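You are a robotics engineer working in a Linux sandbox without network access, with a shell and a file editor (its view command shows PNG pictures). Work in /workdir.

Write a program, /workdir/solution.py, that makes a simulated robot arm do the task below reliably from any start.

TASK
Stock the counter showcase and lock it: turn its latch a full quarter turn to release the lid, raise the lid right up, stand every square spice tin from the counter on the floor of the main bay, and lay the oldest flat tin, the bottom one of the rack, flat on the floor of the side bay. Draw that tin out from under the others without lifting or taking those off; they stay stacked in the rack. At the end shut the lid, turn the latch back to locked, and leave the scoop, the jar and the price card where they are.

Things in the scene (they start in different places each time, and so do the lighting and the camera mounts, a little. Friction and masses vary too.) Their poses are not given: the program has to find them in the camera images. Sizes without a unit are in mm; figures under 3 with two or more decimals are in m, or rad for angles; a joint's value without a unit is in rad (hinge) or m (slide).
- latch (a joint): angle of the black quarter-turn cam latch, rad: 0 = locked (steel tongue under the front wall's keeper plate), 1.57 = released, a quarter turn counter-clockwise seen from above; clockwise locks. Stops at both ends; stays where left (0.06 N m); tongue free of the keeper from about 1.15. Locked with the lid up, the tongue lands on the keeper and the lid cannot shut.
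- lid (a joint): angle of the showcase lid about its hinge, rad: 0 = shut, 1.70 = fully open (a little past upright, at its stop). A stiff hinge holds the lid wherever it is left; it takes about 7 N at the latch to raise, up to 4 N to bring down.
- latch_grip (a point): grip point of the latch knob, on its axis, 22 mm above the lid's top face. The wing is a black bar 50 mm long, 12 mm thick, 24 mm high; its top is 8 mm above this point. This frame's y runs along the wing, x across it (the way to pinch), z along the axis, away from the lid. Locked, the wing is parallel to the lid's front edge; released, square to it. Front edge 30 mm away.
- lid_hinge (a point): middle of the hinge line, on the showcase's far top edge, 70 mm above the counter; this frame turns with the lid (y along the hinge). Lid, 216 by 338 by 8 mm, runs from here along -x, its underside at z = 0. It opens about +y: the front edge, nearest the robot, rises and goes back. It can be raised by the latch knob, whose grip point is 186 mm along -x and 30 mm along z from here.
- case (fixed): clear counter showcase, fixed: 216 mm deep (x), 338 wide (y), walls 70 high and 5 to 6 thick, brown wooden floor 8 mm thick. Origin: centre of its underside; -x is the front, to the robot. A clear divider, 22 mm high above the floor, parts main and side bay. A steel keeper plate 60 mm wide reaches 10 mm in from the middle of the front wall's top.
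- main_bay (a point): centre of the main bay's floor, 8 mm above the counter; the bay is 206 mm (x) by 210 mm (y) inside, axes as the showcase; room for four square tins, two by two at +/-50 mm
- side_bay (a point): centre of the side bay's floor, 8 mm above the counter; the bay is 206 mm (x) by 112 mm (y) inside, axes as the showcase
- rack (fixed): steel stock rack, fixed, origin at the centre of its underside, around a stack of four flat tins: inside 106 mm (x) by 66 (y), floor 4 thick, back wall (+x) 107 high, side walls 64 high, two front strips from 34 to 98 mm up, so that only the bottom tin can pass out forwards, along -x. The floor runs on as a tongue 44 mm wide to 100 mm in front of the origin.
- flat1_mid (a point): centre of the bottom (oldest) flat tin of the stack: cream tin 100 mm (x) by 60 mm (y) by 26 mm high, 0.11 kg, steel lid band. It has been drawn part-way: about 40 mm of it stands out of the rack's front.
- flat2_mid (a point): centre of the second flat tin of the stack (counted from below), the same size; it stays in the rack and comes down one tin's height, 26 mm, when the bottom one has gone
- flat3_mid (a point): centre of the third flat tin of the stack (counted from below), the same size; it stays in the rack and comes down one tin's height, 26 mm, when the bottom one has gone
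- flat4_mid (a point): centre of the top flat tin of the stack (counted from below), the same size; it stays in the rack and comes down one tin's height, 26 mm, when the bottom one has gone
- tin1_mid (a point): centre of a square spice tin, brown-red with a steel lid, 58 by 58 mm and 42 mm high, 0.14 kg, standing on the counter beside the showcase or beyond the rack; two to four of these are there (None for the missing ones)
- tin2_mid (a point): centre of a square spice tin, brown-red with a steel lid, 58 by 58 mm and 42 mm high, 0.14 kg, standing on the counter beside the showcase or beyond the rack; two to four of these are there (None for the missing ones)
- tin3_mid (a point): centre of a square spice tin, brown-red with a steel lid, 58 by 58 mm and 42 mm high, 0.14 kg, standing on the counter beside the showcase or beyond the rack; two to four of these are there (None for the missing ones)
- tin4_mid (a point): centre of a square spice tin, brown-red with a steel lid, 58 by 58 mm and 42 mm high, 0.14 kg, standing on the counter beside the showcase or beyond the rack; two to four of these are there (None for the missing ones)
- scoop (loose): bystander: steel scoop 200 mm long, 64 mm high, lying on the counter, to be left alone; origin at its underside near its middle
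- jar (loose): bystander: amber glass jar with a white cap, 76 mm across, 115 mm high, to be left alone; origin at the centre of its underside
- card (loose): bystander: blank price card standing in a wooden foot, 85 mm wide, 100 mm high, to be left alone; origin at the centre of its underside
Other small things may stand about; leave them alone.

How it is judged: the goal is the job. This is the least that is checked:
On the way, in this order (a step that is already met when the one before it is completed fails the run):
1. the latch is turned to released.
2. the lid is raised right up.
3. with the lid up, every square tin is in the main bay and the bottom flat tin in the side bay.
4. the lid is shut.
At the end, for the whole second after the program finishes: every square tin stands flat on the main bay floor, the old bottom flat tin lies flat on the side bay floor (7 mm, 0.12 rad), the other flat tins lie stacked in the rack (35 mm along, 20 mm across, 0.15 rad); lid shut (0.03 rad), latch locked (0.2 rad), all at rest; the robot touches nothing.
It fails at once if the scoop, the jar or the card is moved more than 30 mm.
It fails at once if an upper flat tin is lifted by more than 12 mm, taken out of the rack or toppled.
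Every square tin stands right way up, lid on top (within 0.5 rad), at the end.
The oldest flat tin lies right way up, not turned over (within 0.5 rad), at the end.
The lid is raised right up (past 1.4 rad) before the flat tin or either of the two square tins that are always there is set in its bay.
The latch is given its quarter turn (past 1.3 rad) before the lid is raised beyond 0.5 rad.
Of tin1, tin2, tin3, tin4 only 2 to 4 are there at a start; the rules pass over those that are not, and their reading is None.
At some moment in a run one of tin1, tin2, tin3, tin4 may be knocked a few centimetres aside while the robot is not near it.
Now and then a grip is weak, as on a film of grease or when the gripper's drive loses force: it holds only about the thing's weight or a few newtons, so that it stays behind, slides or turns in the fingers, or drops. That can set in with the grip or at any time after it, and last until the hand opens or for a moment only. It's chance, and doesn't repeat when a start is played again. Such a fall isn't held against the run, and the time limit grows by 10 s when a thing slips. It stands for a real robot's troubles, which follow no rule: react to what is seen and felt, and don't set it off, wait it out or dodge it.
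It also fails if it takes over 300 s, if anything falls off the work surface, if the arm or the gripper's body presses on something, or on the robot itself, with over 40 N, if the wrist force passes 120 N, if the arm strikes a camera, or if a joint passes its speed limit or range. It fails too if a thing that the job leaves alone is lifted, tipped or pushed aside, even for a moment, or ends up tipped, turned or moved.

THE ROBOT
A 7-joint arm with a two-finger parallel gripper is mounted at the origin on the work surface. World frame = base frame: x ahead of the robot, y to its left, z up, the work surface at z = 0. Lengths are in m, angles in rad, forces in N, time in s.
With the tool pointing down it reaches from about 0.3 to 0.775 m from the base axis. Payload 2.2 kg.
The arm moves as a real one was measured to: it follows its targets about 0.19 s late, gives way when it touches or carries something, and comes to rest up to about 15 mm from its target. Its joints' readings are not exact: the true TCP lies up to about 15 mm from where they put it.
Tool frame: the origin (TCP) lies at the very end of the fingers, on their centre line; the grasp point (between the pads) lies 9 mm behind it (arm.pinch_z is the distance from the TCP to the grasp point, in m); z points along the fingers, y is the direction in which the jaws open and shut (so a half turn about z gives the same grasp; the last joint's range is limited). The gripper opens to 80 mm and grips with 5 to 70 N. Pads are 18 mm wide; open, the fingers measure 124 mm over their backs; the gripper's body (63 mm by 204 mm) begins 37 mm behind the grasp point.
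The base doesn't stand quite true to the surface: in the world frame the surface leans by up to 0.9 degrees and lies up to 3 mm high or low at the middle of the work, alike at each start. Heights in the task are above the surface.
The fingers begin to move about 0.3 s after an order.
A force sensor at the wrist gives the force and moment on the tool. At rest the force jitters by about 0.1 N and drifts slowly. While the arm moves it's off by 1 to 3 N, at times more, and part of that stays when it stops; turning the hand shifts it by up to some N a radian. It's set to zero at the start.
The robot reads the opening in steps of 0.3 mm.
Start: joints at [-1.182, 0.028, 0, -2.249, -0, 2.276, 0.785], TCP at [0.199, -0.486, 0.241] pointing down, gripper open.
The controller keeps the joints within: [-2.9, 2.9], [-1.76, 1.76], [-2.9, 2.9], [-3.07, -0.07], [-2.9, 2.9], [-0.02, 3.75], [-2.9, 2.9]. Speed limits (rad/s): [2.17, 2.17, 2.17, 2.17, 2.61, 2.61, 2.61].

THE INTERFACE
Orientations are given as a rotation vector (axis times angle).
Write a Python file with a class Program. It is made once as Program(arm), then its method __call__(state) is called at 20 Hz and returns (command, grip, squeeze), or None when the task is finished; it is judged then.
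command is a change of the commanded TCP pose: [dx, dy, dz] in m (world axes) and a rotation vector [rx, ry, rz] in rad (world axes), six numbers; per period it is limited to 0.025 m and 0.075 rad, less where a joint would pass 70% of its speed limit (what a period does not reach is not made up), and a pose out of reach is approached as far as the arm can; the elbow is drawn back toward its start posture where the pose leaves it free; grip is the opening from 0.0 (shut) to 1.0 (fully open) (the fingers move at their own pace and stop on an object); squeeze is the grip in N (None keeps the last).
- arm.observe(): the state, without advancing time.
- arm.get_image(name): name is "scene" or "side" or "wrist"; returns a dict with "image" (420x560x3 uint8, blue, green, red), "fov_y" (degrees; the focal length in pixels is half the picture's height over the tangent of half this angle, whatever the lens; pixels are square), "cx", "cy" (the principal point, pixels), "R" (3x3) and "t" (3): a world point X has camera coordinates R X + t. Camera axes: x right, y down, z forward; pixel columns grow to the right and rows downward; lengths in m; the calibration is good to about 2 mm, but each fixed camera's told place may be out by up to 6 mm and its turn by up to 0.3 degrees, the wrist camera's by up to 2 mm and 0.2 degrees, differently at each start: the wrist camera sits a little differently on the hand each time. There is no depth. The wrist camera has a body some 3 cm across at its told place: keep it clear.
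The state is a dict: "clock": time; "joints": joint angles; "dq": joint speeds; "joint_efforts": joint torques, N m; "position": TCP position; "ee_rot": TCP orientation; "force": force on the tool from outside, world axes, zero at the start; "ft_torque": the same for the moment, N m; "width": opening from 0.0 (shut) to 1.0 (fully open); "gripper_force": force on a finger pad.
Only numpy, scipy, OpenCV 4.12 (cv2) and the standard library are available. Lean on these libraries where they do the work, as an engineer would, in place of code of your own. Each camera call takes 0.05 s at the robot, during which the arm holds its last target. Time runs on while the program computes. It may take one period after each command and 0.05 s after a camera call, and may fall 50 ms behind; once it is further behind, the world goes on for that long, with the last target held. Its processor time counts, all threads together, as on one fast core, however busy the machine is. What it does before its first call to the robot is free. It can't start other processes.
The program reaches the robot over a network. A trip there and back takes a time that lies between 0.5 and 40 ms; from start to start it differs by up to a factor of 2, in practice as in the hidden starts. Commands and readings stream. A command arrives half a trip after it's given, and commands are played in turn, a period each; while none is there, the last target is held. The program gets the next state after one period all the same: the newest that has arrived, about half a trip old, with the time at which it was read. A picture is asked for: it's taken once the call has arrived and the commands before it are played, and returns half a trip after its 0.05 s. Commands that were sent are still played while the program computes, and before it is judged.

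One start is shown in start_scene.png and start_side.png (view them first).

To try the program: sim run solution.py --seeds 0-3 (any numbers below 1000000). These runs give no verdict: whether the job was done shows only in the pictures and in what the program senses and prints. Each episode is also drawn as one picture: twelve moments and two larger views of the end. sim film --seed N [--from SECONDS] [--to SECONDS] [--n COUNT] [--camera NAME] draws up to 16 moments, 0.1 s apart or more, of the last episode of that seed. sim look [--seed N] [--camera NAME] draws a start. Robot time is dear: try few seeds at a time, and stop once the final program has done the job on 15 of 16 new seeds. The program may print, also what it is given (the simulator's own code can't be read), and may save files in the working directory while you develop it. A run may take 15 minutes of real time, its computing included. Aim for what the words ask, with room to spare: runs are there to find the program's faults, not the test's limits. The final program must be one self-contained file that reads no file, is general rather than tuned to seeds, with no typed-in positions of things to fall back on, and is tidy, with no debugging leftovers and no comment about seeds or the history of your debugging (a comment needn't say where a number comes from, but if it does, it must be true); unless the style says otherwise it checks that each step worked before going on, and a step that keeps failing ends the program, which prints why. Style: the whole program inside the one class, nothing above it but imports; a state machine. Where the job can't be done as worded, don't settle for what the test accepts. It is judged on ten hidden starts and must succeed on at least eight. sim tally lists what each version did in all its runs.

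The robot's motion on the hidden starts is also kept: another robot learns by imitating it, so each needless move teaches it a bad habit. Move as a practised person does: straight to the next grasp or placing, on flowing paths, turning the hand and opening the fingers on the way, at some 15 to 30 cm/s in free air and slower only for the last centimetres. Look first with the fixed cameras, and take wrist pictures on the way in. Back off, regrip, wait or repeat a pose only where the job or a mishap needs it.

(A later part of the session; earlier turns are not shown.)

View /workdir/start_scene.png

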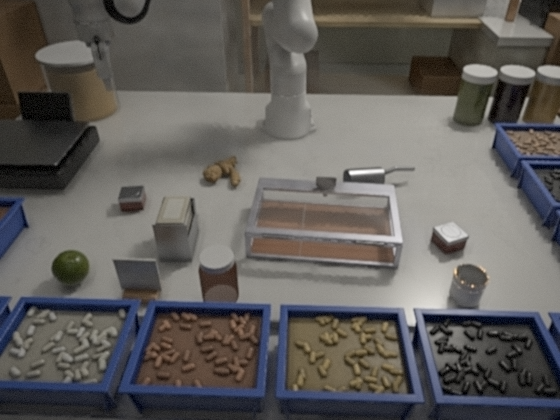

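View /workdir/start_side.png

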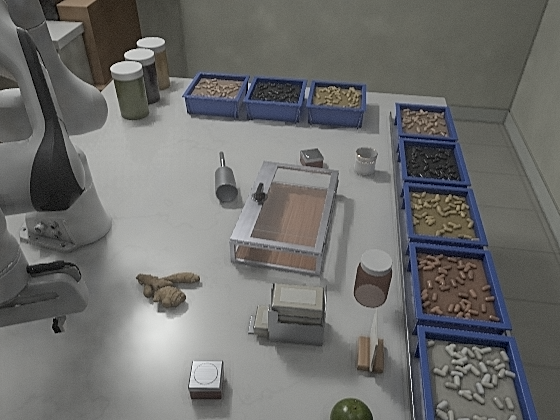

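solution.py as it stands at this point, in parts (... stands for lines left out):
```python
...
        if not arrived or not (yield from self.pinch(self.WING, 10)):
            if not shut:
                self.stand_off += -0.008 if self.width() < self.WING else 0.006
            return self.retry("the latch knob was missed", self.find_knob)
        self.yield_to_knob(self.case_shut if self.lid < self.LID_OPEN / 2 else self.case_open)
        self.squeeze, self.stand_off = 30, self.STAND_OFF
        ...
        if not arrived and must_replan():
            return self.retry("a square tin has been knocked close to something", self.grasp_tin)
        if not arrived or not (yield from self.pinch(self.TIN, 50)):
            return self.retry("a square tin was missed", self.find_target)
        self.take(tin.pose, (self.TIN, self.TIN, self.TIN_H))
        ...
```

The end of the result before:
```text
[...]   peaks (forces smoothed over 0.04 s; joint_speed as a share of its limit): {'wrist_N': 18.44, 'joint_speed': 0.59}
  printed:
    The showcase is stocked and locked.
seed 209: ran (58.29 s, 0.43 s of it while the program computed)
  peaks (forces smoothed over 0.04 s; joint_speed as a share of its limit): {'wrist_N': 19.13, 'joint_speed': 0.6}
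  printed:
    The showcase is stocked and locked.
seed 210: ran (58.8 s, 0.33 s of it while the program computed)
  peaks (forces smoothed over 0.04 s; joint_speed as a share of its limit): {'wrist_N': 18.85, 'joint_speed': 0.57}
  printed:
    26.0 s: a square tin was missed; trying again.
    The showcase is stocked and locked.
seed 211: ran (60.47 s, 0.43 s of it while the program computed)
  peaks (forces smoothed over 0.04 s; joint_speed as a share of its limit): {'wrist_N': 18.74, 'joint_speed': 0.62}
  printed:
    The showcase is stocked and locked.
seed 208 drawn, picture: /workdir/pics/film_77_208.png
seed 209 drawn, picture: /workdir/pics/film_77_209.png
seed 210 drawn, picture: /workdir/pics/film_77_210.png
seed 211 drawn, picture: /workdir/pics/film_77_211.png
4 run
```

View /workdir/pics/part_3_206.png

View /workdir/pics/a.png

```bash
cd /workdir && grep -n "was missed" -B70 -A25 solution.py | sed -n 1,200p; sim film --seed 210 --from 23.5 --to 27.5 --n 16 --camera wrist
```

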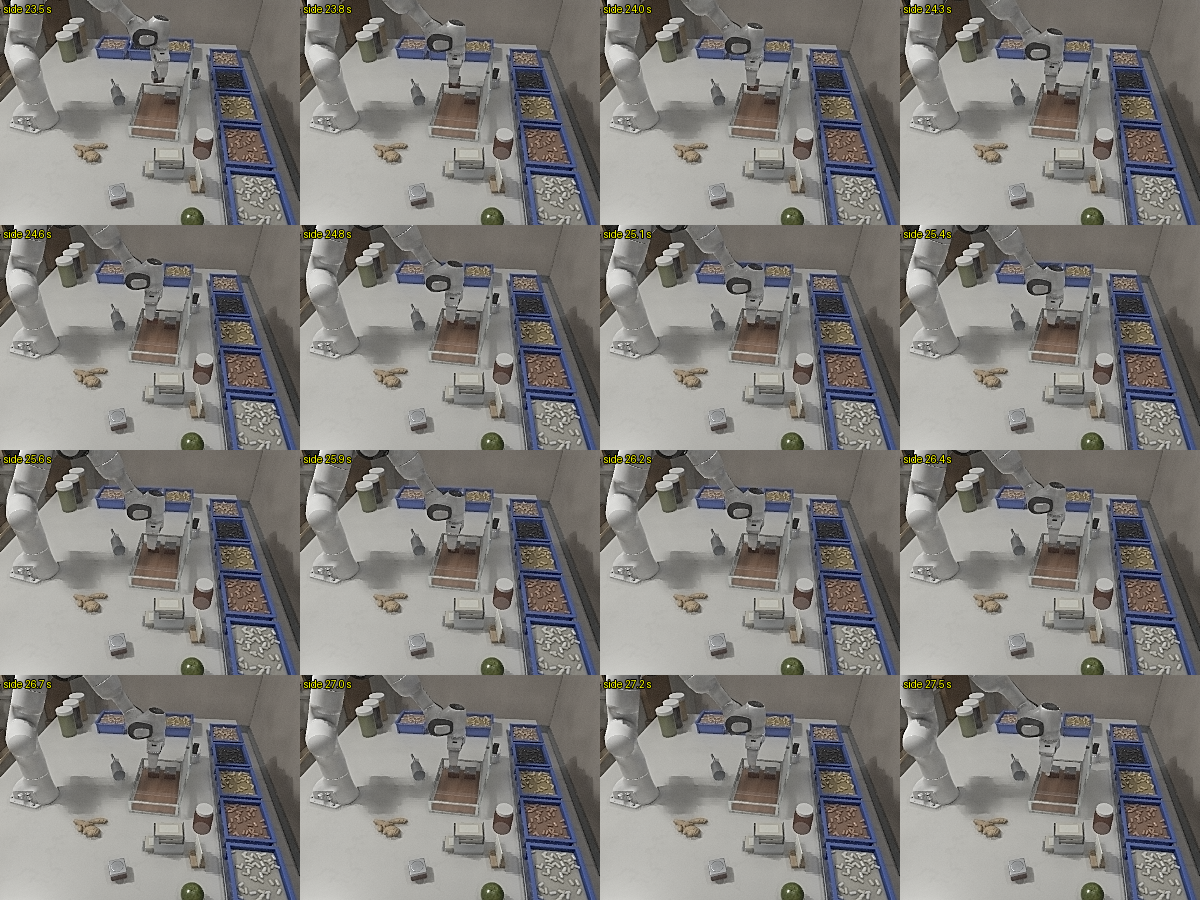

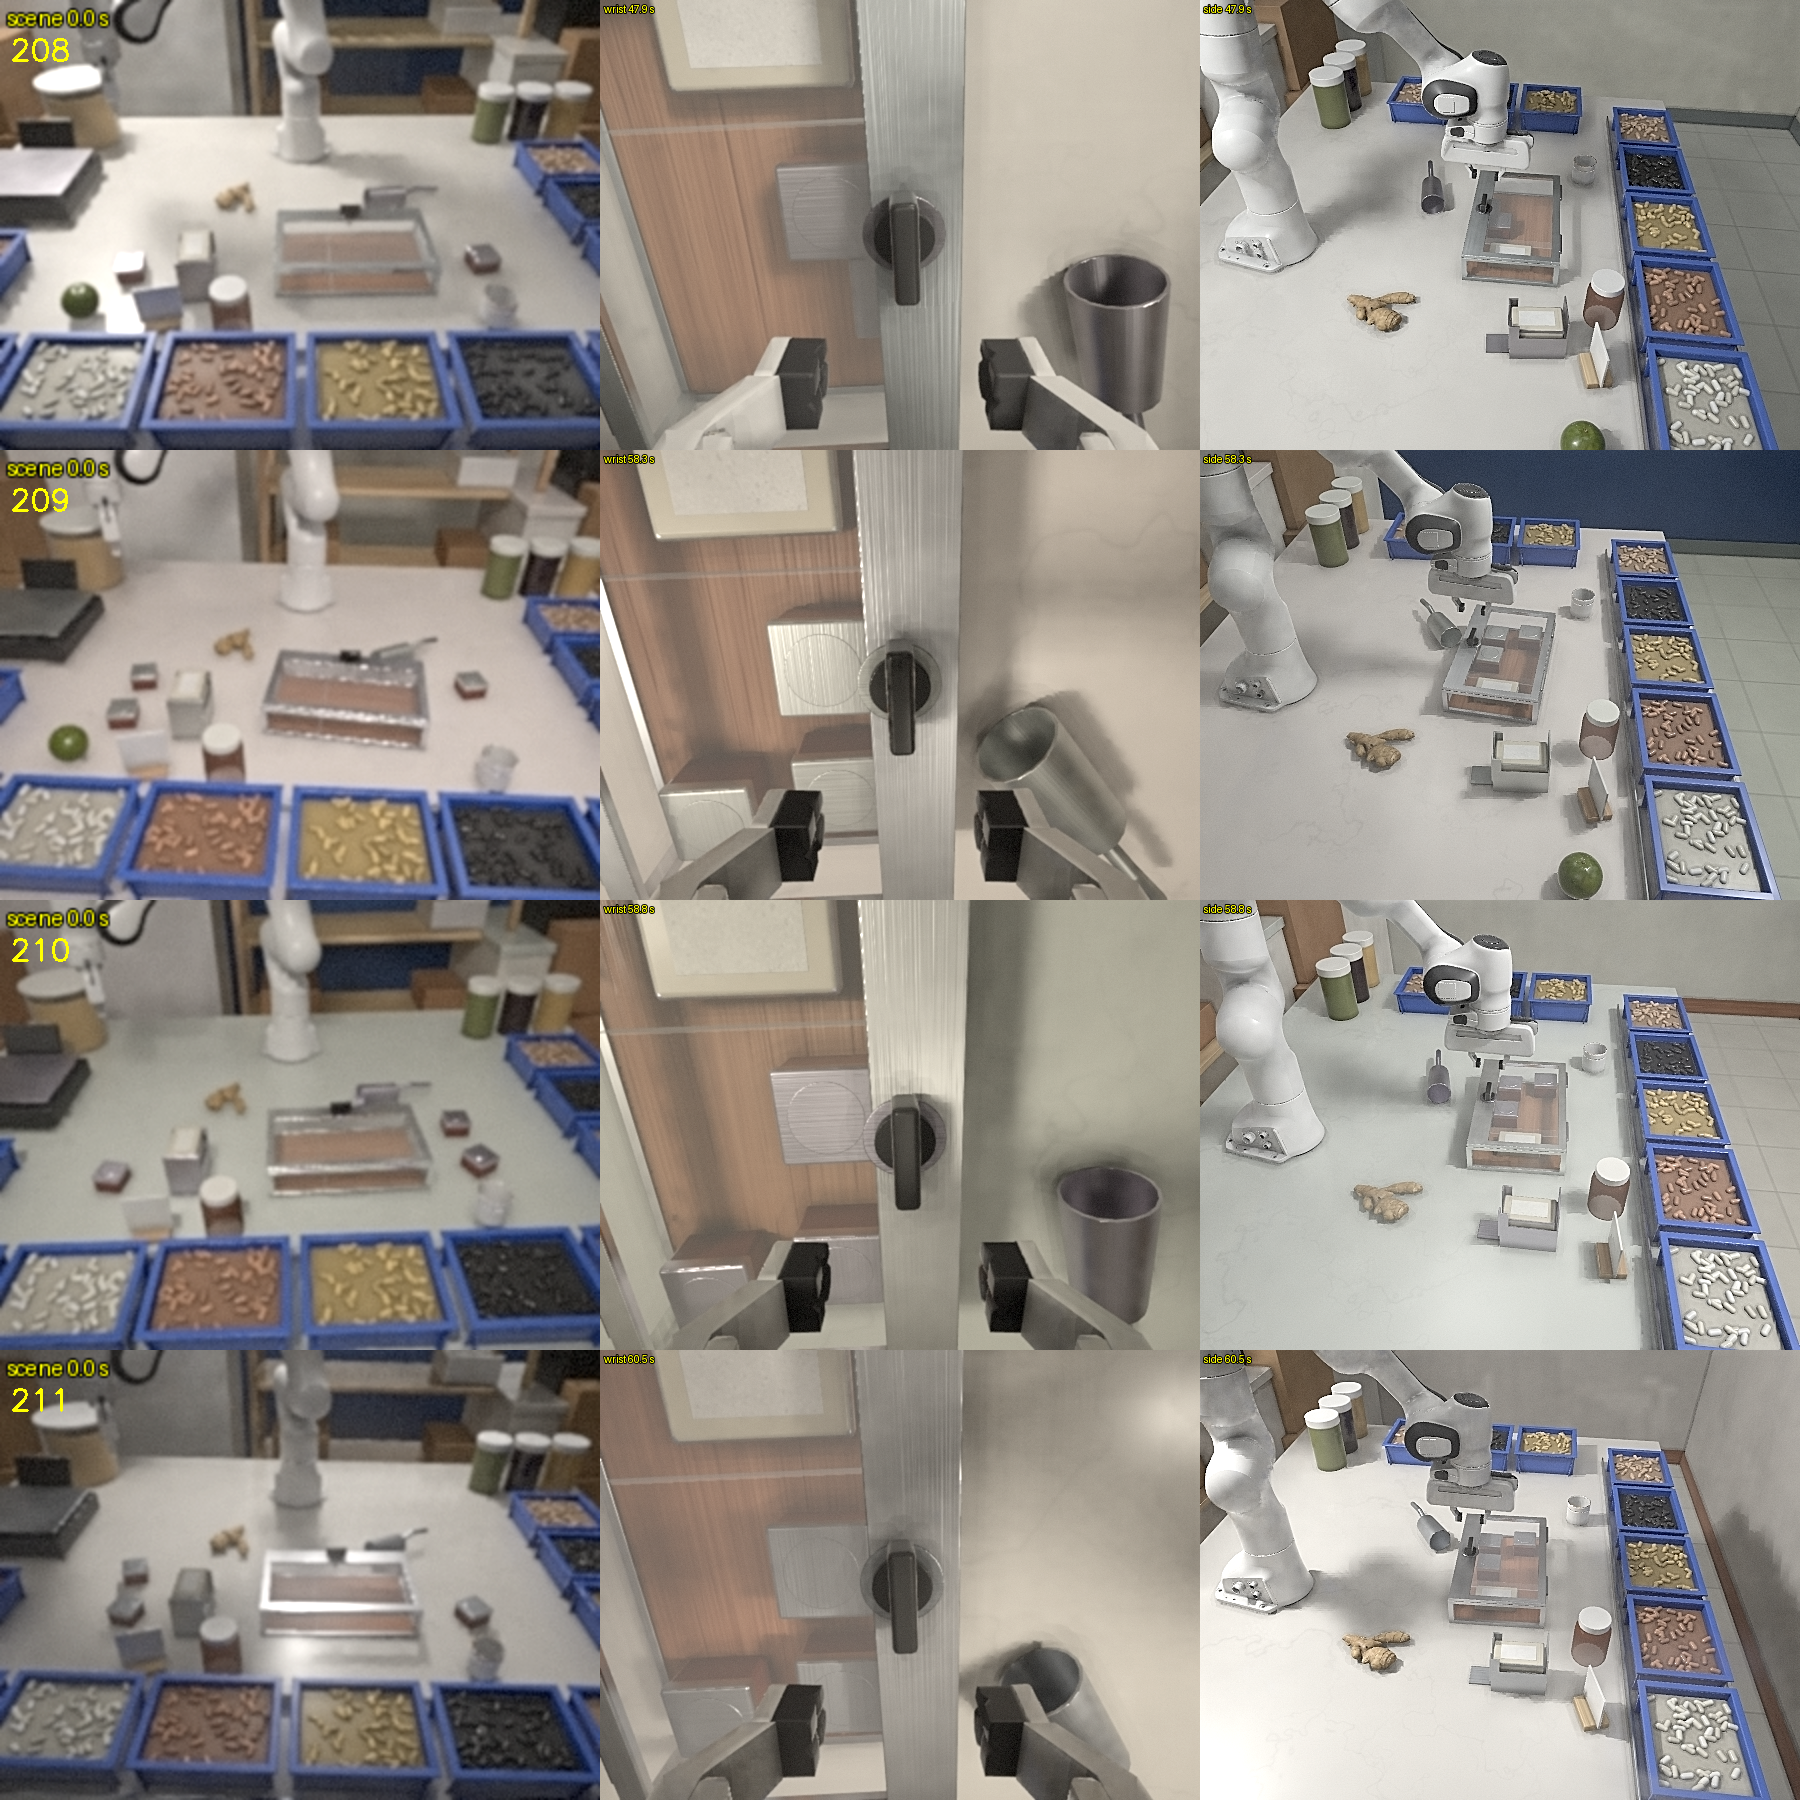

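```text
73-        self.lid, self.latch, self.stand_off = 0.0, 0.0, self.STAND_OFF
74-        self.tins, self.stocked, self.unchecked = [], [], []
75-        self.flat_stocked = self.closing = False
76-        self.target = self.slot = self.held = None
77-
78-    def __call__(self, state):
79-        self.state = state
80-        if self.ref is None:
81-            self.start_servo()
82-        while self.activity is not None:
83-            try:
84-                next(self.activity)
85-                return self.servo(), self.opening / self.OPENING, self.squeeze
86-            except StopIteration as finished:
87-                self.activity = finished.value and finished.value()
88-        return None
89-
90-    def retry(self, why, state):
91-        """Go to a state after a mishap, or end the program if the same one keeps happening."""
92-        self.failures[why, id(self.target)] += 1
93-        if self.failures[why, id(self.target)] >= self.TRIES:
94-            return self.give_up(f"{why}, {self.TRIES} times")
95-        print(f"{self.state['clock']:.1f} s: {why}; trying again.")
96-        return state
97-
98-    @staticmethod
99-    def give_up(why):
100-        print(f"Giving up: {why}.")
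101-
102-    # ----------------------------------------------------------------- states
103-
104-    def survey(self):
105-        """Find everything with the fixed cameras."""
106-        yield
107-        views = self.fixed_views()
108-        self.calibrate_wrist_camera()
109-        case, case_scores = self.find_fixture(views, self.case_far)
110-        rack, rack_scores = self.find_fixture(views, self.rack_far)
111-        if case_scores.mean() < 0.5 or rack_scores.mean() < 0.4:
112-            return self.retry("the showcase or the rack is not to be seen", self.survey)
113-        self.rack = rack
114-        # The joint readings err differently from place to place, so the showcase is tracked
115-        # separately at the shut lid's knob, at the open lid's knob, and in the bays.
116-        self.case_shut, self.case_open, self.case = self.track(case), self.track(case), self.track(case)
117-        self.flat = self.track(np.r_[self.to_world(rack, (-self.FLAT_OUT, 0, self.RACK_FLOOR)), rack[3]])
118-        self.tins = [self.track(pose) for pose in self.find_tins(views)]
119-        if not 2 <= len(self.tins) <= 4:
120-            return self.retry("two to four square tins are not to be seen", self.survey)
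121-        self.bystanders = cKDTree(self.find_bystanders(views))
122-        return self.grasp_knob
123-
124-    def grasp_knob(self):
125-        """Pinch the latch's wing: by sight on the shut lid, and on the raised lid where the hand left it."""
126-        shut, model, audit = self.lid == 0, self.lid_model(0, self.latch, self.strip_near), self.audit()
127-
128-        def look():
129-            return self.sight(self.wrist_view(), self.case_shut, model, (0.018, 0.018, 0.012), 0.025)
130-
131-        self.opening = 0.044
132-        looks, drop, entry = ((0.12, 0.08), 0.07, 0.025) if shut else ((), 0.055, 0.032)
133-        arrived = yield from self.reach(lambda: self.knob_pose(self.lid, self.latch), look, looks, drop, entry,
134-                                        must_see=shut, alarm=lambda: next(audit, False))
135-        if self.closing and self.target:
136-            self.closing = False
137-            return self.retry("a tin is not in its bay", self.find_target)
138-        if shut and not self.closing:
139-            self.case_open.pose, self.case.pose = self.case_shut.pose.copy(), self.case_shut.pose.copy()
140-        if not arrived or not (yield from self.pinch(self.WING, 10)):
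141-            if not shut:
142-                self.stand_off += -0.008 if self.width() < self.WING else 0.006
143:            return self.retry("the latch knob was missed", self.find_knob)
144-        self.yield_to_knob(self.case_shut if self.lid < self.LID_OPEN / 2 else self.case_open)
145-        self.squeeze, self.stand_off = 30, self.STAND_OFF
146-        return self.swing_lid if self.latch == self.RELEASED else self.turn_latch
147-
148-    def turn_latch(self):
149-        """Turn the wing against its stop: to locked once the lid has been shut, else to released."""
150-        locking = self.closing and self.lid == 0
151-        goal, beyond = (0.0, -0.05) if locking else (self.RELEASED, 0.05)
152-        press = self.ref - self.knob_pose(self.lid, self.latch)
153-        self.in_contact = True
154-        path = [self.knob_pose(self.lid, a) + press for a in np.linspace(self.latch, goal + beyond, 30)]
155-        for _ in self.follow(path):
156-            yield
157-        yield from self.settle(0.6, lambda: abs(self.hand_yaw() - self.ref[3] + beyond) < 0.03)
158-        self.latch = np.clip(self.hand_yaw() - self.case_shut.pose[3] + np.pi / 2, 0, self.RELEASED)
159-        if abs(self.latch - goal) > 0.12 or not self.holds(self.WING, 0.003):
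160-            return self.retry("the latch did not turn fully", self.find_knob)
161-        self.latch = goal
162-        self.yield_to_knob(self.case_shut)
163-        return self.finish if locking else self.swing_lid
164-
165-    def swing_lid(self):
166-        """Carry the knob round the hinge to the lid's stop; the wing pivots between the pads."""
167-        goal, way = (0.0, -1) if self.closing else (self.LID_OPEN, 1)
168-        self.in_contact = True
169-        path = [self.ref] + [self.knob_pose(a, self.RELEASED) for a in np.linspace(self.lid, goal + 0.13 * way, 40)[3:]]
170-        at_stop = False
171-        for _ in self.follow(path, speed=0.22, slow=0.035, creep=0.04, linger=0.4):
172-            yield
173-            if not self.holds(self.WING, 0.005):
174-                return self.retry("the knob slipped from the fingers", self.find_knob)
175-            self.lid = np.clip(self.hand_lid_angle(), 0, self.LID_OPEN)
176-            resistance = -way * self.force() @ self.rot_z(self.case.pose[3]) @ (np.sin(self.lid), 0, np.cos(self.lid))
177-            at_stop = abs(self.lid - goal) < 0.06 and resistance > (9 if self.closing else 13)
178-            if at_stop or np.linalg.norm(self.force()) > 35:
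179-                break
180-        if not at_stop:
181-            return self.retry("the lid did not reach its stop", self.find_knob)
182-        self.lid = goal
183-        if self.closing:
184-            self.ref[:3] = self.expected[:3]
185-            return self.turn_latch
186-        # Across the jaws the hand is at the wing for certain; the other ways it may have slid.
187-        miss, most = self.position() - self.knob_pose(goal, self.RELEASED)[:3], np.array([0.003, 0.02, 0.008])
188-        self.case_open.pose = self.case_open.pose + np.r_[miss.clip(-most, most), 0]
189-        yield from self.let_go(0.044, self.recheck_counter)
190-        return self.next_job()
191-
192-    def find_knob(self):
193-        """After a mishap: let go, rise, and look how lid and latch stand."""
194-        yield from self.let_go(0.044)
195-        yield from self.rise(0.07)
196-        yield from self.settle(0.4)
197-        self.read_lid_and_latch()
198-        return self.grasp_knob
199-
200-    def next_job(self):
201-        """The state for the next thing to do. Square tins come first, ending near the rack: the hand
202-        needs their room to draw the flat one. A knocked tin that crowds the others out is moved back."""
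203-        if self.tins:
204-            self.tins.sort(key=lambda tin: -np.linalg.norm(tin.pose[:2] - self.rack[:2]))
205-            blocker = None if self.room_for_all() else self.tin_in_the_way()
206-            self.target = blocker or self.tins[0]
207-            self.set_stocked(self.target, False)
208-            self.slot = self.choose_slot(self.target, self.stocked)
209-            if not self.slot:
210-                return self.give_up("the main bay has no room")
211-            return self.retry("a tin in the main bay is in the way", self.grasp_tin) if blocker else self.grasp_tin
212-        if not self.flat_stocked:
213-            self.target = self.flat
214-            return self.grasp_flat if self.flat_is_free() else self.draw_flat
215-        self.target, self.closing = None, True
216-        return self.grasp_knob
217-
218-    def grasp_tin(self):
219-        """Pinch a square tin from above."""
220-        tin = self.target
221-        tin.pose[2], tin.spread = tin.pose[2] or self.case.pose[2], self.track(tin.pose).spread
222-        planned = tin.pose.copy()
223-        cost, turn, depth, self.opening = self.choose_grip(tin)
224-        if cost == np.inf:
225-            return self.give_up("there is no room for the hand to grip a square tin")
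226-
227-        def grip():
228-            return np.r_[tin.pose[:3] + (0, 0, self.TIN_H - depth), tin.pose[3] + turn, 0, 0]
229-
230-        def must_replan():
231-            moved = np.abs((tin.pose - planned) * (1, 1, 0, 0.1)).max() > 0.02
232-            return moved and self.grip_cost(grip(), self.opening, self.slot[2]) > cost + 3
233-
234-        arrived = yield from self.reach(grip, lambda: self.sight_tin(tin), (0.16, 0.105), 0.08, depth + 0.008,
235-                                        alarm=must_replan)
236-        if not arrived and must_replan():
237-            return self.retry("a square tin has been knocked close to something", self.grasp_tin)
238-        if not arrived or not (yield from self.pinch(self.TIN, 50)):
239:            return self.retry("a square tin was missed", self.find_target)
240-        self.take(tin.pose, (self.TIN, self.TIN, self.TIN_H))
241-        return self.place
242-
243-    def draw_flat(self):
244-        """Pinch the bottom tin's free end and slide it out, righting the hand as the rack falls behind."""
245-        def grip(drawn=0.0):
246-            tilt = np.interp(self.flat_out() - drawn, (self.DRAWN_TO, -0.055), (0, self.DRAW_TILT))
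247-            point = self.to_world(self.flat.pose, (0.012 - self.FLAT_L / 2, 0, 0.018))
248-            return self.pinching(point - drawn * self.rot_z(self.rack[3])[:, 0], self.flat.pose[3], tilt)
249-
250-        self.opening = self.OPENING
251-        self.flat.pose[2] = self.case.pose[2] + self.RACK_FLOOR
252-        self.flat.spread = np.diag([0.012, 0.012, 0.003, 0.02]) ** 2
253-        arrived = yield from self.reach(grip, self.sight_flat, (0.13, 0.09), 0.06, 0.03)
254-        if not arrived or not (yield from self.pinch(self.FLAT_W, 20)):
255:            return self.retry("the flat tin's end was missed", self.find_flat_end)
256-        self.in_contact = False
257-        start, distance = self.flat_out(), self.flat_out() - self.DRAWN_TO
258-        path = np.array([grip(drawn) for drawn in np.linspace(0, distance + 0.004, 30)])
259-        sink = np.interp(np.linspace(start, self.DRAWN_TO, 30), (-0.15, -0.11), (self.RACK_FLOOR, 0))
260-        path[:, 2] -= sink - sink[0]
261-        for _ in self.follow(path, speed=0.14, linger=0.15):
262-            yield
263-            if np.linalg.norm(self.force()) > 25:
264-                self.halt()
265-                return self.retry("the flat tin stuck", self.find_flat_end)
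266-            if not self.holds(self.FLAT_W, 0.006):
267-                return self.retry("the flat tin stayed behind", self.find_flat_end)
268-        self.flat.pose = self.flat.pose - np.r_[self.rot_z(self.rack[3])[:2, 0] * distance, sink[-1] - sink[0], 0]
269-        self.flat.spread += np.diag([0.01, 0.005, 0.005, 0.05]) ** 2
270-        yield from self.let_go(0.076)
271-        self.sight(self.wrist_view(), self.flat, self.flat_near, (0.021, 0.009, 0.009), shrink=4)
272-        if not self.flat_is_free():
picture: /workdir/pics/part_4_210.png
```

View /workdir/pics/part_4_210.png

```bash
cd /workdir && sed -n 1,72p solution.py; sed -n 272,720p solution.py
```

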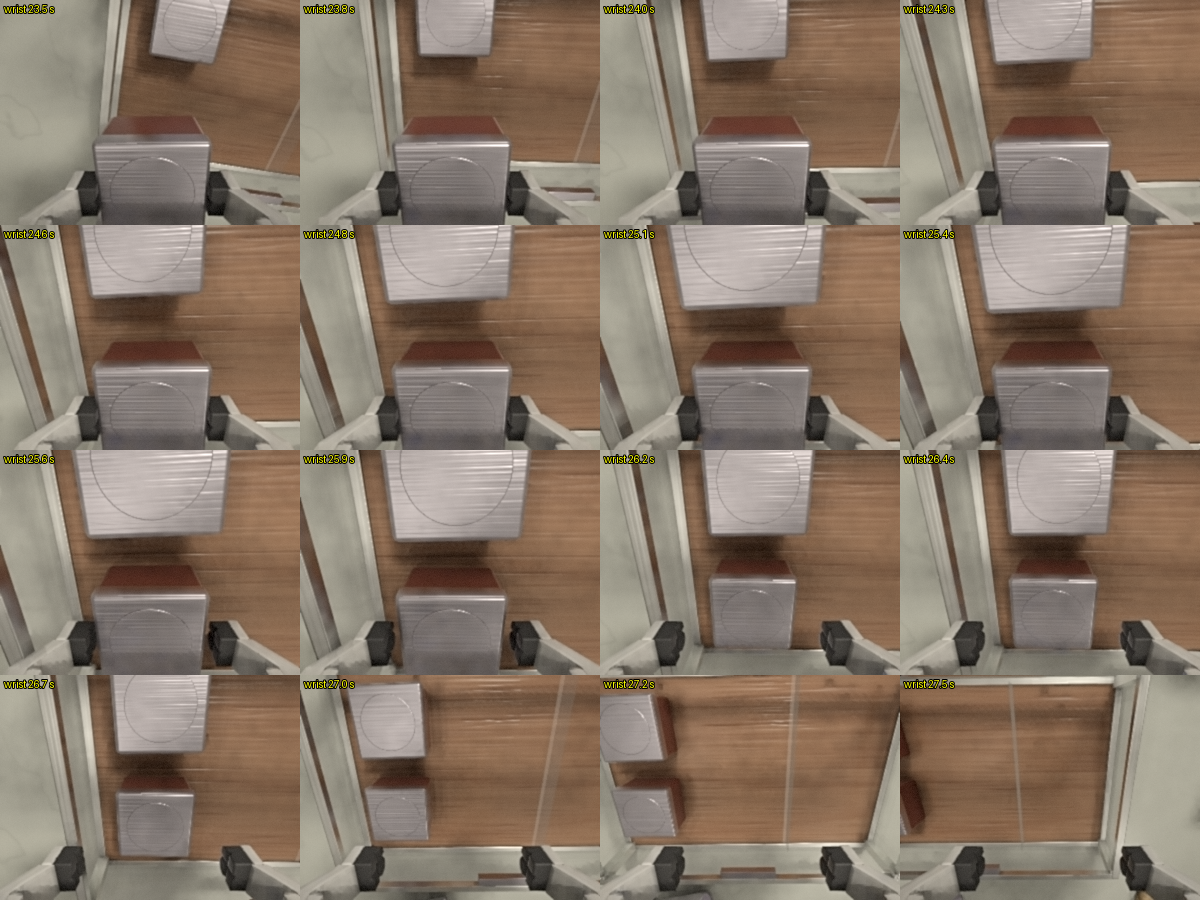

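```text
from collections import Counter, deque
from types import SimpleNamespace

import cv2
import numpy as np
from scipy.spatial import cKDTree
from scipy.spatial.transform import Rotation


class Program:
    """Stocks the showcase and locks it.

    A state machine: each state is a generator that yields once per control period and returns
    the next state, or None to end. States move a reference pose, which servo() makes the arm follow.

    A hand pose is (x, y, z, yaw, tilt, roll) of the TCP: at zero angles the fingers point down with
    the wrist camera on the +x side, and tilt swings the fingertips towards the camera's side.
    A thing's pose is (x, y, z, yaw) of the centre of its underside.
    """

    # Sizes of things
    TIN, TIN_H = 0.058, 0.042
    FLAT_L, FLAT_W, FLAT_H = 0.100, 0.060, 0.026
    CASE_X, CASE_Y, WALL_H, FLOOR_H, LID_TOP = 0.108, 0.169, 0.070, 0.008, 0.078
    BAY_X, BAY_Y, DIVIDER_Y = 0.103, 0.164, -0.049
    HINGE, KNOB, WING = np.array([0.108, 0, 0.070]), np.array([-0.186, 0, 0.030]), 0.012
    LID_OPEN, RELEASED = 1.70, np.pi / 2
    RACK_FRONT, RACK_FLOOR, STACK_TOP, FLAT_OUT = -0.056, 0.004, 0.108, 0.040

    # The arm: modified Denavit-Hartenberg rows (a, d, alpha), speed limits, and its lag
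    LINKS = ((0, 0.333, 0), (0, 0, -np.pi / 2), (0, 0.316, np.pi / 2), (0.0825, 0, np.pi / 2),
             (-0.0825, 0.384, -np.pi / 2), (0, 0, np.pi / 2), (0.088, 0, np.pi / 2))
    JOINT_SPEEDS = np.array([2.17] * 4 + [2.61] * 3)
    PERIOD, LAGS, JOINT_LAG = 0.05, (0.27, 0.335, 0.40), 0.18
    HEAD_START = np.array([0.09, 0, 0.09, 0, 0.09, 0, 0.08])  # of the quicker joints, s
    OPENING = 0.080
    FINGERTIPS = 284.1, 316.9, 264.0  # open, in the wrist picture: middle column, row, gap

    # Motion: a radian of turning counts as LEVER metres of path
    SPEED, ACCELERATION, LEVER = 0.30, 0.7, 0.22

    # Grips and places
    TIN_DEPTH, FLAT_DEPTH = 0.016, 0.013  # of the fingertips below the top of the tin
    WING_OFFSET = 0.009                   # towards the lid's front edge, to keep the hand's body off it
    STAND_OFF = 0.002                     # away from the lid, to keep the pads off the knob's hub
    DRAW_TILT = 0.62                      # keeps the wrist camera off the stack
    DRAWN_TO = -0.158                     # flat tin's centre in the rack's frame: room for an upright hand
    FLAT_ROLL = -0.1                      # lifts the hand's body off the side wall
    SLOT_X, SLOT_Y, SIDE_SLOT = 0.044, (0.001, 0.094), (-0.015, -0.100)
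    TRIES = 5

    # Kinds of model feature. Edges: any step, a thin line, a step in colour, the outline of
    # a dark thing, and the outline of a pale patch.
    EDGE, LINE, TINT, RIM, PALE = -1, -2, -3, -4, -5
    # Colours, numbered as their score maps.
    RED, NOT_RED, WOOD, CREAM, DARK = 8, 9, 10, 11, 12

    def __init__(self, arm):
        self.arm = arm
        self.model_square_tin()
        self.model_showcase()
        self.model_knob()
        self.model_rack()
        self.activity = self.survey()
        self.failures = Counter()
        self.state = self.ref = None
        self.opening, self.squeeze = self.OPENING, 20.0
        self.bias, self.expected_bias, self.error, self.hold_back = np.zeros((4, 6))
        self.neutral = None
        self.rest_force = np.zeros(3)
        self.in_contact = False
        self.history = deque(maxlen=12)
        if not self.flat_is_free():
            return self.retry("the flat tin stayed behind", self.find_flat_end)
        return self.shift_grip

    def find_flat_end(self):
        """After a mishap at the rack: let go, rise in front of it, and look how far out the flat tin is."""
        yield from self.empty_hand()
        yield from self.look_from(self.to_world(self.rack, (self.DRAWN_TO, 0, 0.16)))
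        self.flat.pose = np.r_[self.to_world(self.rack, (-0.1, 0, self.case.pose[2] + self.RACK_FLOOR)), self.rack[3]]
        self.flat.spread = np.diag([0.06, 0.02, 0.003, 0.06]) ** 2
        if not self.sight(self.wrist_view(), self.flat, self.flat_model(0.036), (0.081, 0.027, 0.003)):
            return self.retry("the flat tin's end is not to be seen", self.find_flat_end)
        return self.next_job()

    def shift_grip(self):
        """Slide the open fingers to the flat tin's middle, where it will hang level."""
        for _ in self.follow([self.ref, self.flat_grip()], speed=0.12):
            yield
        return (yield from self.take_flat())

    def grasp_flat(self):
        """Pick the flat tin up from above, when it lies free."""
        self.opening, self.flat.spread = 0.074, self.track(self.flat.pose).spread
        cost, turn = min((self.grip_cost(self.flat_grip(turn), self.opening, 0), turn) for turn in (0, np.pi, -np.pi))
        if cost == np.inf:
            return self.give_up("there is no room for the hand to grip the flat tin")
        if not (yield from self.reach(lambda: self.flat_grip(turn), self.sight_flat, (0.13, 0.09), 0.06, 0.022)):
            return self.retry("the flat tin was missed", self.find_target)
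        return (yield from self.take_flat())

    def take_flat(self):
        """Pinch the flat tin that is between the fingers; the state to go on with."""
        if not (yield from self.pinch(self.FLAT_W, 50)):
            return self.retry("the flat tin was missed", self.find_target)
        self.take(self.flat.pose, (self.FLAT_L, self.FLAT_W, self.FLAT_H))
        self.slot = (*self.SIDE_SLOT, 0.0)
        return self.place

    def place(self):
        """Carry the tin in the hand to its slot, and lower it until the floor is felt."""
        held, thing, planned = self.held, self.target, self.slot
        roll = self.FLAT_ROLL if thing is self.flat else 0.0

        def hand():
            x, y, _ = self.slot or planned
            pose = np.r_[0, 0, 0, self.case.pose[3] + planned[2], 0, roll]
            floor = self.to_world(self.case.pose, (x, y, self.FLOOR_H + abs(roll) * held.size[1] / 2))
            pose[:3] = floor - self.rotation(pose).apply(held.offset)
            return pose

        def must_replan():
            return not self.slot or self.slot[2] > planned[2]

        if not self.stocked:
            self.case.pose[2] = (self.case.pose[2] + thing.pose[2]) / 2
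        arrived = yield from self.reach(hand, self.sight_bays, (0.16, 0.1), 0.075, 0.045, False, must_replan)
        arrived = arrived and (yield from self.touch_down())
        thing.pose = self.held_pose()
        if not self.holds(held.size[1], 0.008):
            self.held = None
            return self.retry("a tin slipped from the fingers", self.find_target)
        if must_replan():
            return self.retry("a tin's slot is blocked", self.place if self.slot else self.put_back)
        if not arrived:
            return self.retry("a tin met something on its way down", self.lift_again)
        self.held = None
        self.case.pose[2] += np.clip(self.position()[2] - hand()[2], -0.005, 0.005) / 2
        thing.pose[2] = self.case.pose[2] + self.FLOOR_H
        self.set_stocked(thing, True)
        self.unchecked.append(thing)
        look_round = self.seek_leftovers if thing is self.flat else self.recheck_counter
        yield from self.let_go(held.size[1] + 0.010, look_round)
        return self.next_job()

    def lift_again(self):
        """The way down was blocked: lift the tin until the slot shows past it, and look for room again."""
        back = -0.015 * self.rot_z(self.ref[3])[:2, 0]
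        yield from self.look_from(np.r_[self.ref[:2] + back, self.case.pose[2] + 0.22])
        self.sight_bays()
        return self.place if self.slot else self.put_back

    def put_back(self):
        """No slot is free: stand the tin where it came from, to make room first."""
        home = self.held.home
        arrived = yield from self.reach(lambda: home, None, (), 0.075, 0.03, must_see=False)
        arrived = arrived and (yield from self.touch_down())
        self.target.pose, self.held = self.held_pose(), None
        if not arrived:
            return self.retry("a tin could not be put back", self.find_target)
        yield from self.let_go(self.OPENING)
        return self.next_job()

    def find_target(self):
        """After a mishap: let go, rise over where the tin should be, and look where it has got to."""
        thing = self.target
        yield from self.empty_hand()
        for height, span in ((0.17, 0.1), (0.22, 0.15)):
            x, y, _ = self.to_local(self.case.pose, thing.pose[:3])
            clear_of_lid = min(x, -0.02) if abs(y) < 0.29 else x
            yield from self.look_from(self.to_world(self.case.pose, (clear_of_lid, y, height)))
            view = self.wrist_view()
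            if self.in_case(thing.pose):
                self.sight_showcase(view)
            if self.spot(view, thing, span, storeys=2):
                self.set_stocked(thing, self.lies_in_bay(thing))
                return self.next_job()
            if thing.doubtful:
                self.tins = [tin for tin in self.tins if tin is not thing]
                return self.next_job()
            if thing is not self.flat:
                thing.pose = next(iter(self.new_tins()), thing.pose)
        return self.give_up("a tin is lost or has tumbled; it is not to be seen right way up")

    def finish(self):
        """Let go of the knob, rise clear, and see that all is shut and locked."""
        yield from self.let_go(0.044)
        yield from self.rise(0.07)
        yield from self.settle(0.3)
        self.read_lid_and_latch()
        if self.lid > 0 or self.latch > 0.2:
            return self.retry("the showcase is not locked", self.grasp_knob)
        print("The showcase is stocked and locked.")
        return None

    # ------------------------------------------------------ grips and places

    def pinching(self, point, yaw, tilt=0.0):
        """The hand pose that has its grasp point at the given point."""
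        pose = np.r_[point, yaw, tilt, 0]
        pose[:3] += self.rotation(pose).apply((0, 0, self.arm.pinch_z))
        return pose

    def case_at_knob(self, lid):
        share = np.clip(lid / self.LID_OPEN, 0, 1)
        return (1 - share) * self.case_shut.pose + share * self.case_open.pose

    def knob_pose(self, lid, latch):
        case = self.case_at_knob(lid)
        point = self.HINGE + self.rot_y(lid) @ (self.KNOB + self.rot_z(latch) @ (0, self.WING_OFFSET, self.stand_off))
        return self.pinching(self.to_world(case, point), case[3] - np.pi / 2 + latch)

    def yield_to_knob(self, case):
        """The pinched wing has drawn the hand to where it really is, across the jaws."""
        across = self.measured_rotation().apply((0, 1, 0)) * (1, 1, 0)
        slip = -across * (across @ self.error[:3])
        case.pose = case.pose + np.r_[slip, 0]
        self.ref = self.ref + np.r_[slip, 0, 0, 0]

    def hand_lid_angle(self):
        """The lid's angle, from where the hand that holds its knob is."""
        x, _, z = self.to_local(self.case_at_knob(self.lid), self.position() + (0, 0, self.arm.pinch_z)) - self.HINGE
        return np.arctan2(z, -x) - np.arctan2(self.KNOB[2] + self.STAND_OFF, self.WING_OFFSET - self.KNOB[0])

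    def flat_out(self):
        """Where the flat tin's centre is along the rack's x."""
        return self.to_local(self.rack, self.flat.pose[:3])[0]

    def flat_is_free(self):
        x, y, _ = self.to_local(self.rack, self.flat.pose[:3])
        return x < self.DRAWN_TO + 0.012 or abs(y) > 0.06

    def flat_grip(self, turn=0.0):
        """At the flat tin's middle, or just short of it if that would bring the camera to the rack."""
        short = self.flat_out() - self.DRAWN_TO
        point = self.to_world(self.flat.pose, (-short * (0 < short < 0.012), 0, self.FLAT_H - self.FLAT_DEPTH))
        return np.r_[point, self.flat.pose[3] + turn, 0, 0]

    def set_stocked(self, thing, stocked):
        if thing is self.flat:
            self.flat_stocked = stocked
            return
        self.tins, self.stocked = ([tin for tin in tins if tin is not thing] for tins in (self.tins, self.stocked))
        (self.stocked if stocked else self.tins).append(thing)

    def lies_in_bay(self, thing):
        """Whether a tin is on the floor of its own bay, and not propped on a wall, the divider or another tin."""
        half = (self.FLAT_L / 2, self.FLAT_W / 2) if thing is self.flat else (self.TIN / 2, self.TIN / 2)
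        corners = self.box_corners((-1, -1, 0), (1, 1, 0)) * (*half, 0)
        x, y, z = self.to_local(self.case.pose, self.to_world(thing.pose, corners)).T
        low, high = (-self.BAY_Y, self.DIVIDER_Y) if thing is self.flat else (self.DIVIDER_Y, self.BAY_Y)
        overhang = max(np.abs(x).max() - self.BAY_X, low - y.min(), y.max() - high)
        gaps = [np.hypot(*(tin.pose - thing.pose)[:2]) for tin in self.stocked if tin is not thing]
        return bool(overhang < 0.012 and z[0] < 0.032 and min(gaps, default=1) > 0.05)

    def tin_in_the_way(self):
        """The tin in the main bay that would come nearest to a proper slot by being set down afresh, if any would."""
        def off_slot(x, y, _):
            return np.hypot(abs(x) - self.SLOT_X, np.abs(y - np.array(self.SLOT_Y)).min())

        def gain(tin):
            slot = self.choose_slot(tin, [other for other in self.stocked if other is not tin])
            return off_slot(*self.to_local(self.case.pose, tin.pose[:3])) - off_slot(*slot) if slot else 0.0

        tin = max(self.stocked, key=gain)
        return tin if gain(tin) > 0.005 else None

    def room_for_all(self):
        """Whether every tin still to come would find a slot."""
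        standing = list(self.stocked)
        for tin in self.tins:
            slot = self.choose_slot(tin, standing)
            if not slot:
                return False
            standing.append(self.track(np.r_[self.to_world(self.case.pose, (*slot[:2], 0)), self.case.pose[3]]))
        return True

    def choose_slot(self, target, standing):
        """Where a tin goes among those standing in the bay, as (x, y, hand's yaw) in the showcase's frame: one
        of two by two slots, or the nearest free place to it. The far row is used only if the near one won't
        do, and is filled with the wrist camera turned away from the open lid."""
        slots = [np.array([x, y]) for x in (-self.SLOT_X, self.SLOT_X) for y in self.SLOT_Y]
        taken = np.zeros((240, 240), np.uint8)
        corner = np.array([-0.12, -0.06])
        square = self.box_corners((-1, -1, 0), (1, 1, 0)) * (self.TIN / 2 + 0.001)
        for tin in standing:
            outline = self.to_local(self.case.pose, self.to_world(tin.pose, square))[:, :2]
            cv2.fillConvexPoly(taken, cv2.convexHull(np.rint((outline - corner) * 1000).astype(np.int32)), 1)
            slots.pop(np.linalg.norm(slots - outline.mean(0), axis=1).argmin())
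        if not slots:
            return None
        near = [slot for slot in slots if slot[0] < 0]
        to_come = len(self.tins) + len(self.stocked) - len(standing)
        row = [slot for slot in slots if slot[0] > 0 and to_come > len(near)] or near
        slot = min(row, key=lambda s: abs(s[1] - self.to_local(self.case.pose, target.pose[:3])[1]))
        x, y = np.meshgrid(*(np.arange(240) / 1000 + c for c in corner))
        inside = (x > -0.066 + 0.008 * (y < 0.068)) & (x < 0.057) & (y > -0.011) & (y < 0.101)
        for gap, fingers in ((0.008, 0.022), (0.005, 0.018), (0.005, 0.005)):
            tin, jaws = (round((self.TIN + 2 * margin) * 1000) | 1 for margin in (gap, fingers))
            blocked = cv2.dilate(taken, np.ones((tin, tin))) | cv2.dilate(taken, np.ones((jaws, 27)))
            distance = np.where(inside & (blocked == 0), np.hypot(x - slot[0], y - slot[1]), 1)
            best = np.unravel_index(distance.argmin(), distance.shape)
            if distance[best] < 0.045:
                return x[best], y[best], np.pi if x[best] > 0 else 0.0
        return None

    def choose_grip(self, tin):
        """The cheapest grip of a square tin: its cost, which way round, how deep and how wide."""
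        options = []
        for turn in (np.arange(-3, 4) + round((self.ref[3] - tin.pose[3]) / (np.pi / 2))) * np.pi / 2:
            for depth, opening, cost in ((self.TIN_DEPTH, self.OPENING, 0), (self.TIN_DEPTH - 0.004, self.OPENING, 0.4),
                                         (self.TIN_DEPTH - 0.004, 0.068, 1.5)):
                pose = np.r_[tin.pose[:3] + (0, 0, self.TIN_H - depth), tin.pose[3] + turn, 0, 0]
                options.append((cost + self.grip_cost(pose, opening, self.slot[2]), turn, depth, opening))
        return min(options)

    def grip_cost(self, pose, opening, slot_yaw):
        """Turning of the hand on the way there and on to the slot, and want of room at the grip."""
        low, high = self.yaw_range(pose)
        turning = abs(pose[3] - self.ref[3]), abs(pose[3] - self.case.pose[3] - slot_yaw)
        points = self.hand_points(pose[None], opening)
        room, loose_room = self.clearance(points, self.obstacles())[0], self.bystanders.query(points[0])[0].min()
        if room < -0.003 or not low < pose[3] < high:
            return np.inf
        return sum(turning) + 0.3 * max(turning) + 400 * max(0.014 - room, 0) + 150 * max(0.03 - loose_room, 0)

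    @staticmethod
    def yaw_range(place):
        """The yaws that the last joint gives the hand at a place."""
        return np.pi / 4 + np.arctan2(place[1], place[0]) + np.array([-2.6, 2.6])

    def take(self, pose, size):
        """Note how a tin sits in the hand; the jaws have centred it."""
        offset = self.measured_rotation().inv().apply(pose[:3] - self.position()) * (1, 0, 1)
        self.held = SimpleNamespace(offset=offset, size=size, home=self.ref.copy())
        self.target.doubtful = False

    def held_pose(self):
        return np.r_[self.position() + self.measured_rotation().apply(self.held.offset), self.hand_yaw()]

    # ----------------------------------------------------------------- moves

    def reach(self, goal, look, looks, drop, entry, must_see=True, alarm=lambda: False):
        """Go to goal() by a clear path that ends with a straight drop; whether it got there. Calls look() at
        the given distances from it and steers by the result. Enters the last `entry` metres only when lined up."""
        path = self.route(goal(), drop)
        looks, seen, spare_looks, waited = list(looks), not must_see, 3, 0
        shift, gate = np.zeros(6), SimpleNamespace(at=entry, shut=True)
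        self.in_contact = False
        for left, steered in self.follow(path, shift, gate, slow=0.012, creep=0.035 if self.held else 0.07):
            if left > entry + 0.01:
                self.rest_force += 0.25 * self.force()
            yield
            if self.held and not self.holds(self.held.size[1], 0.008) or alarm():
                return False
            leaving = np.linalg.norm(self.ref - path[0]) < 0.04 and left > 0.05
            if np.linalg.norm(self.force()) > (20 if leaving else 8):
                self.halt()
                return np.linalg.norm(self.position() - goal()[:3]) < (0.015 if self.held else 0.006)
            waiting = gate.shut and left < entry + 0.002
            waited += bool(waiting)
            if looks and np.linalg.norm(self.position() - goal()[:3]) < looks[0] and left < looks[0] + 0.05:
                looks.pop(0)
                seen = look() or seen
            elif waiting and not looks and not seen:
                if not spare_looks:
                    return False
                spare_looks -= 1
                seen = look()
            shift[:] = goal() - path[-1]
            askew = np.linalg.norm(0.5 * self.error[:2] + self.miss_to_come()[:2] + (shift - steered)[:2])
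            if seen and (waited > 25 or not looks and left < entry + 0.015 and askew < 0.008):
                gate.shut = False
        return True

    def touch_down(self):
        """Sink until the floor takes the tin's weight."""
        self.in_contact = True
        for _ in range(30):
            if self.force()[2] > 3:
                return True
            self.ref[2] -= 0.0008
            yield
        return False

    def look_from(self, place):
        """Bring the hand to rest at a place, pointing down."""
        self.in_contact = False
        pose = np.r_[place, np.clip(self.ref[3], *self.yaw_range(place)), 0, 0]
        for _ in self.follow(self.route(pose, 0), linger=0.3):
            yield

    def empty_hand(self):
        """Open the fingers, and wait for them only if a tin is between them."""
        if self.width() > self.TIN - 0.004 and not self.opening:
            yield from self.let_go(min(self.OPENING, self.width() + 0.012))
        self.opening = self.opening or 0.074

    def rise(self, height):
        self.in_contact = False
        for _ in self.follow([self.ref, self.ref + (0, 0, height, 0, 0, 0)]):
            yield

    def halt(self):
        """Stop where the hand is, without pressing on anything."""
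        self.ref = self.expected - np.r_[self.error[:3], 0, 0, 0]
        self.history.clear()
        self.expected = self.ref.copy()

    def settle(self, seconds, done=lambda: False):
        for _ in range(round(seconds / self.PERIOD)):
            if done():
                return
            yield

    def pinch(self, size, squeeze):
        """Shut the fingers; whether they have a thing of that size."""
        self.opening, self.squeeze = 0.0, squeeze
        start, widths = self.width(), deque(maxlen=3)
        for _ in range(40):
            yield
            widths.append(self.width())
            self.in_contact = self.in_contact or self.width() < start - 0.002
            stopped = self.width() < start - 0.002 and len(widths) == 3 and np.ptp(widths) < 0.0007
            if stopped or self.holds(size, 0.002) and self.state["gripper_force"] > 0.6 * squeeze:
                break
        return self.holds(size, 0.005)

    def let_go(self, opening, meanwhile=None):
        """Open the fingers; meanwhile() makes use of the time they take to start."""
        if self.in_contact:
            self.halt()
        self.opening = opening
        yield
        if meanwhile:
            meanwhile()
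        enough = min(opening - 0.003, self.width() + 0.003)
        yield from self.settle(1.5, lambda: self.width() > enough)
        self.in_contact = False

    def follow(self, path, shift=None, gate=None, speed=SPEED, slow=0.0, creep=SPEED, linger=0.0):
        """Move the reference along a list of hand poses, within the limits of speed, acceleration and
        joint speed, at `creep` for the last `slow` metres. It is steered smoothly towards path + shift
        and eases off towards a gate, gate.at metres short of the end, where it is held while gate.shut.
        Yields the length left and the shift so far."""
        path = np.array(path)
        legs = np.diff(path, axis=0) * np.repeat((1, self.LEVER), 3)
        lengths = (np.linalg.norm(legs[:, :3], axis=1) ** 4 + np.linalg.norm(legs[:, 3:], axis=1) ** 4) ** 0.25 + 1e-9
        marks = np.r_[0, np.cumsum(lengths)]
        headings = legs[:, :3] / lengths[:, None]
        bend = np.linalg.norm(np.diff(headings, axis=0), axis=1) * 2 / (lengths[1:] + lengths[:-1])
        caps = np.r_[np.sqrt(1.2 / (bend + 1e-9)), creep, 0]
        cap_marks = np.r_[marks[1:-1], marks[-1] - slow, marks[-1]]

        def at(s):
            return np.array([np.interp(s, marks, column) for column in path.T])

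        done, pace, steered = 0.0, 0.0, np.zeros(6)
        shift = np.zeros(6) if shift is None else shift
        while done < marks[-1] - 1e-5:
            stop = marks[-1] - (gate.at if gate and gate.shut else 0)
            if gate:
                speed = min(speed, 0.065 + 1.7 * max(marks[-1] - gate.at - done, 0))
            ahead = np.maximum(np.r_[cap_marks, stop] - done - pace * self.PERIOD / 2, 0)
            limits = np.sqrt(np.r_[caps, 0] ** 2 + 2 * self.ACCELERATION * ahead)
            limits[:-3][cap_marks[:-2] < done] = speed
            pace = max(min(pace + self.ACCELERATION * self.PERIOD, speed, limits.min()), 0.01)
            pace = min(pace, self.joint_pace(at(done) + steered, at(done + 0.005) + steered, 0.005))
            done = max(min(done + pace * self.PERIOD, stop), done)
            pull = 0.3 * (shift - steered)
            steered = steered + pull / max(1, np.abs(pull / np.repeat((0.005, 0.02), 3)).max())
            self.ref = at(done) + steered
            yield marks[-1] - done, steered
        self.ref = path[-1] + shift
        for _ in range(round(linger / self.PERIOD)):
            yield 0.0, shift

    # -------------------------------------------------------- path planning

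    def route(self, goal, drop):
        """The shortest of a family of rounded up, over and down paths that keeps clear of things."""
        start, boxes = self.ref, self.obstacles()
        opening = self.held.size[1] if self.held else max(self.opening, self.width())
        direct = np.linspace(start, goal, 20)
        in_line = np.linalg.norm(start[:2] - goal[:2]) < 0.016 and np.abs(start - goal)[3:].max() < 0.3
        if in_line and abs(start[2] - goal[2]) > 0.03:
            return direct
        if not drop and self.clearance(self.hand_points(direct, opening), self.obstacles(True)).min() > 0.015:
            return direct
        up = np.array([0, 0, 1, 0, 0, 0])
        tight = self.clearance(self.hand_points(start[None], opening), self.obstacles(True))[0] < 0.04
        lift = (0.055 if self.in_case(start, 0.1) else 0.035) if tight else 0.0
        back = np.r_[self.rot_z(self.case.pose[3])[:, 0], 0, 0, 0]
        paths = []
        for more in (0, 0.03, 0.06):
            for height in np.arange(0.12, 0.36, 0.04):
                a, b = start + lift * up + more * up, goal + drop * up
                first, last = a + 0.03 * up * bool(lift), b + 0.035 * up
                first[2], last[2] = max(first[2], height), max(last[2], height)
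                for share, pull in ((0.5, 0), (0.5, 0.06), (0.5, 0.13), (0.75, 0.1), (0.25, 0.1)):
                    via = first + share * (last - first) - pull * back
                    corners = np.array([a, first, via, last, b])
                    length = np.linalg.norm(np.diff(corners[:, :3], axis=0), axis=1).sum() + more
                    paths.append((round(length, 4), corners))
        best = None
        for _, corners in sorted(dict(paths).items()):
            curve = self.rounded(corners)
            gaps = np.abs(curve[:, None] - (start, goal))[..., [0, 1, 3]] * (1, 1, 0.1)
            wanted = np.minimum(0.022, 0.3 * np.linalg.norm(gaps, axis=2).min(1))
            test = np.flatnonzero(wanted > 0.002)[::3]
            room = self.clearance(self.hand_points(curve[test], opening), boxes) - wanted[test]
            margin = room.min(initial=1.0)
            if best is None or margin > best[0] + 0.001:
                best = margin, curve
            if margin > 0:
                break
        return np.vstack([np.linspace(start, best[1][0], 6)[:-1], best[1], np.linspace(best[1][-1], goal, 8)[1:]])

    @staticmethod
    def rounded(corners):
```

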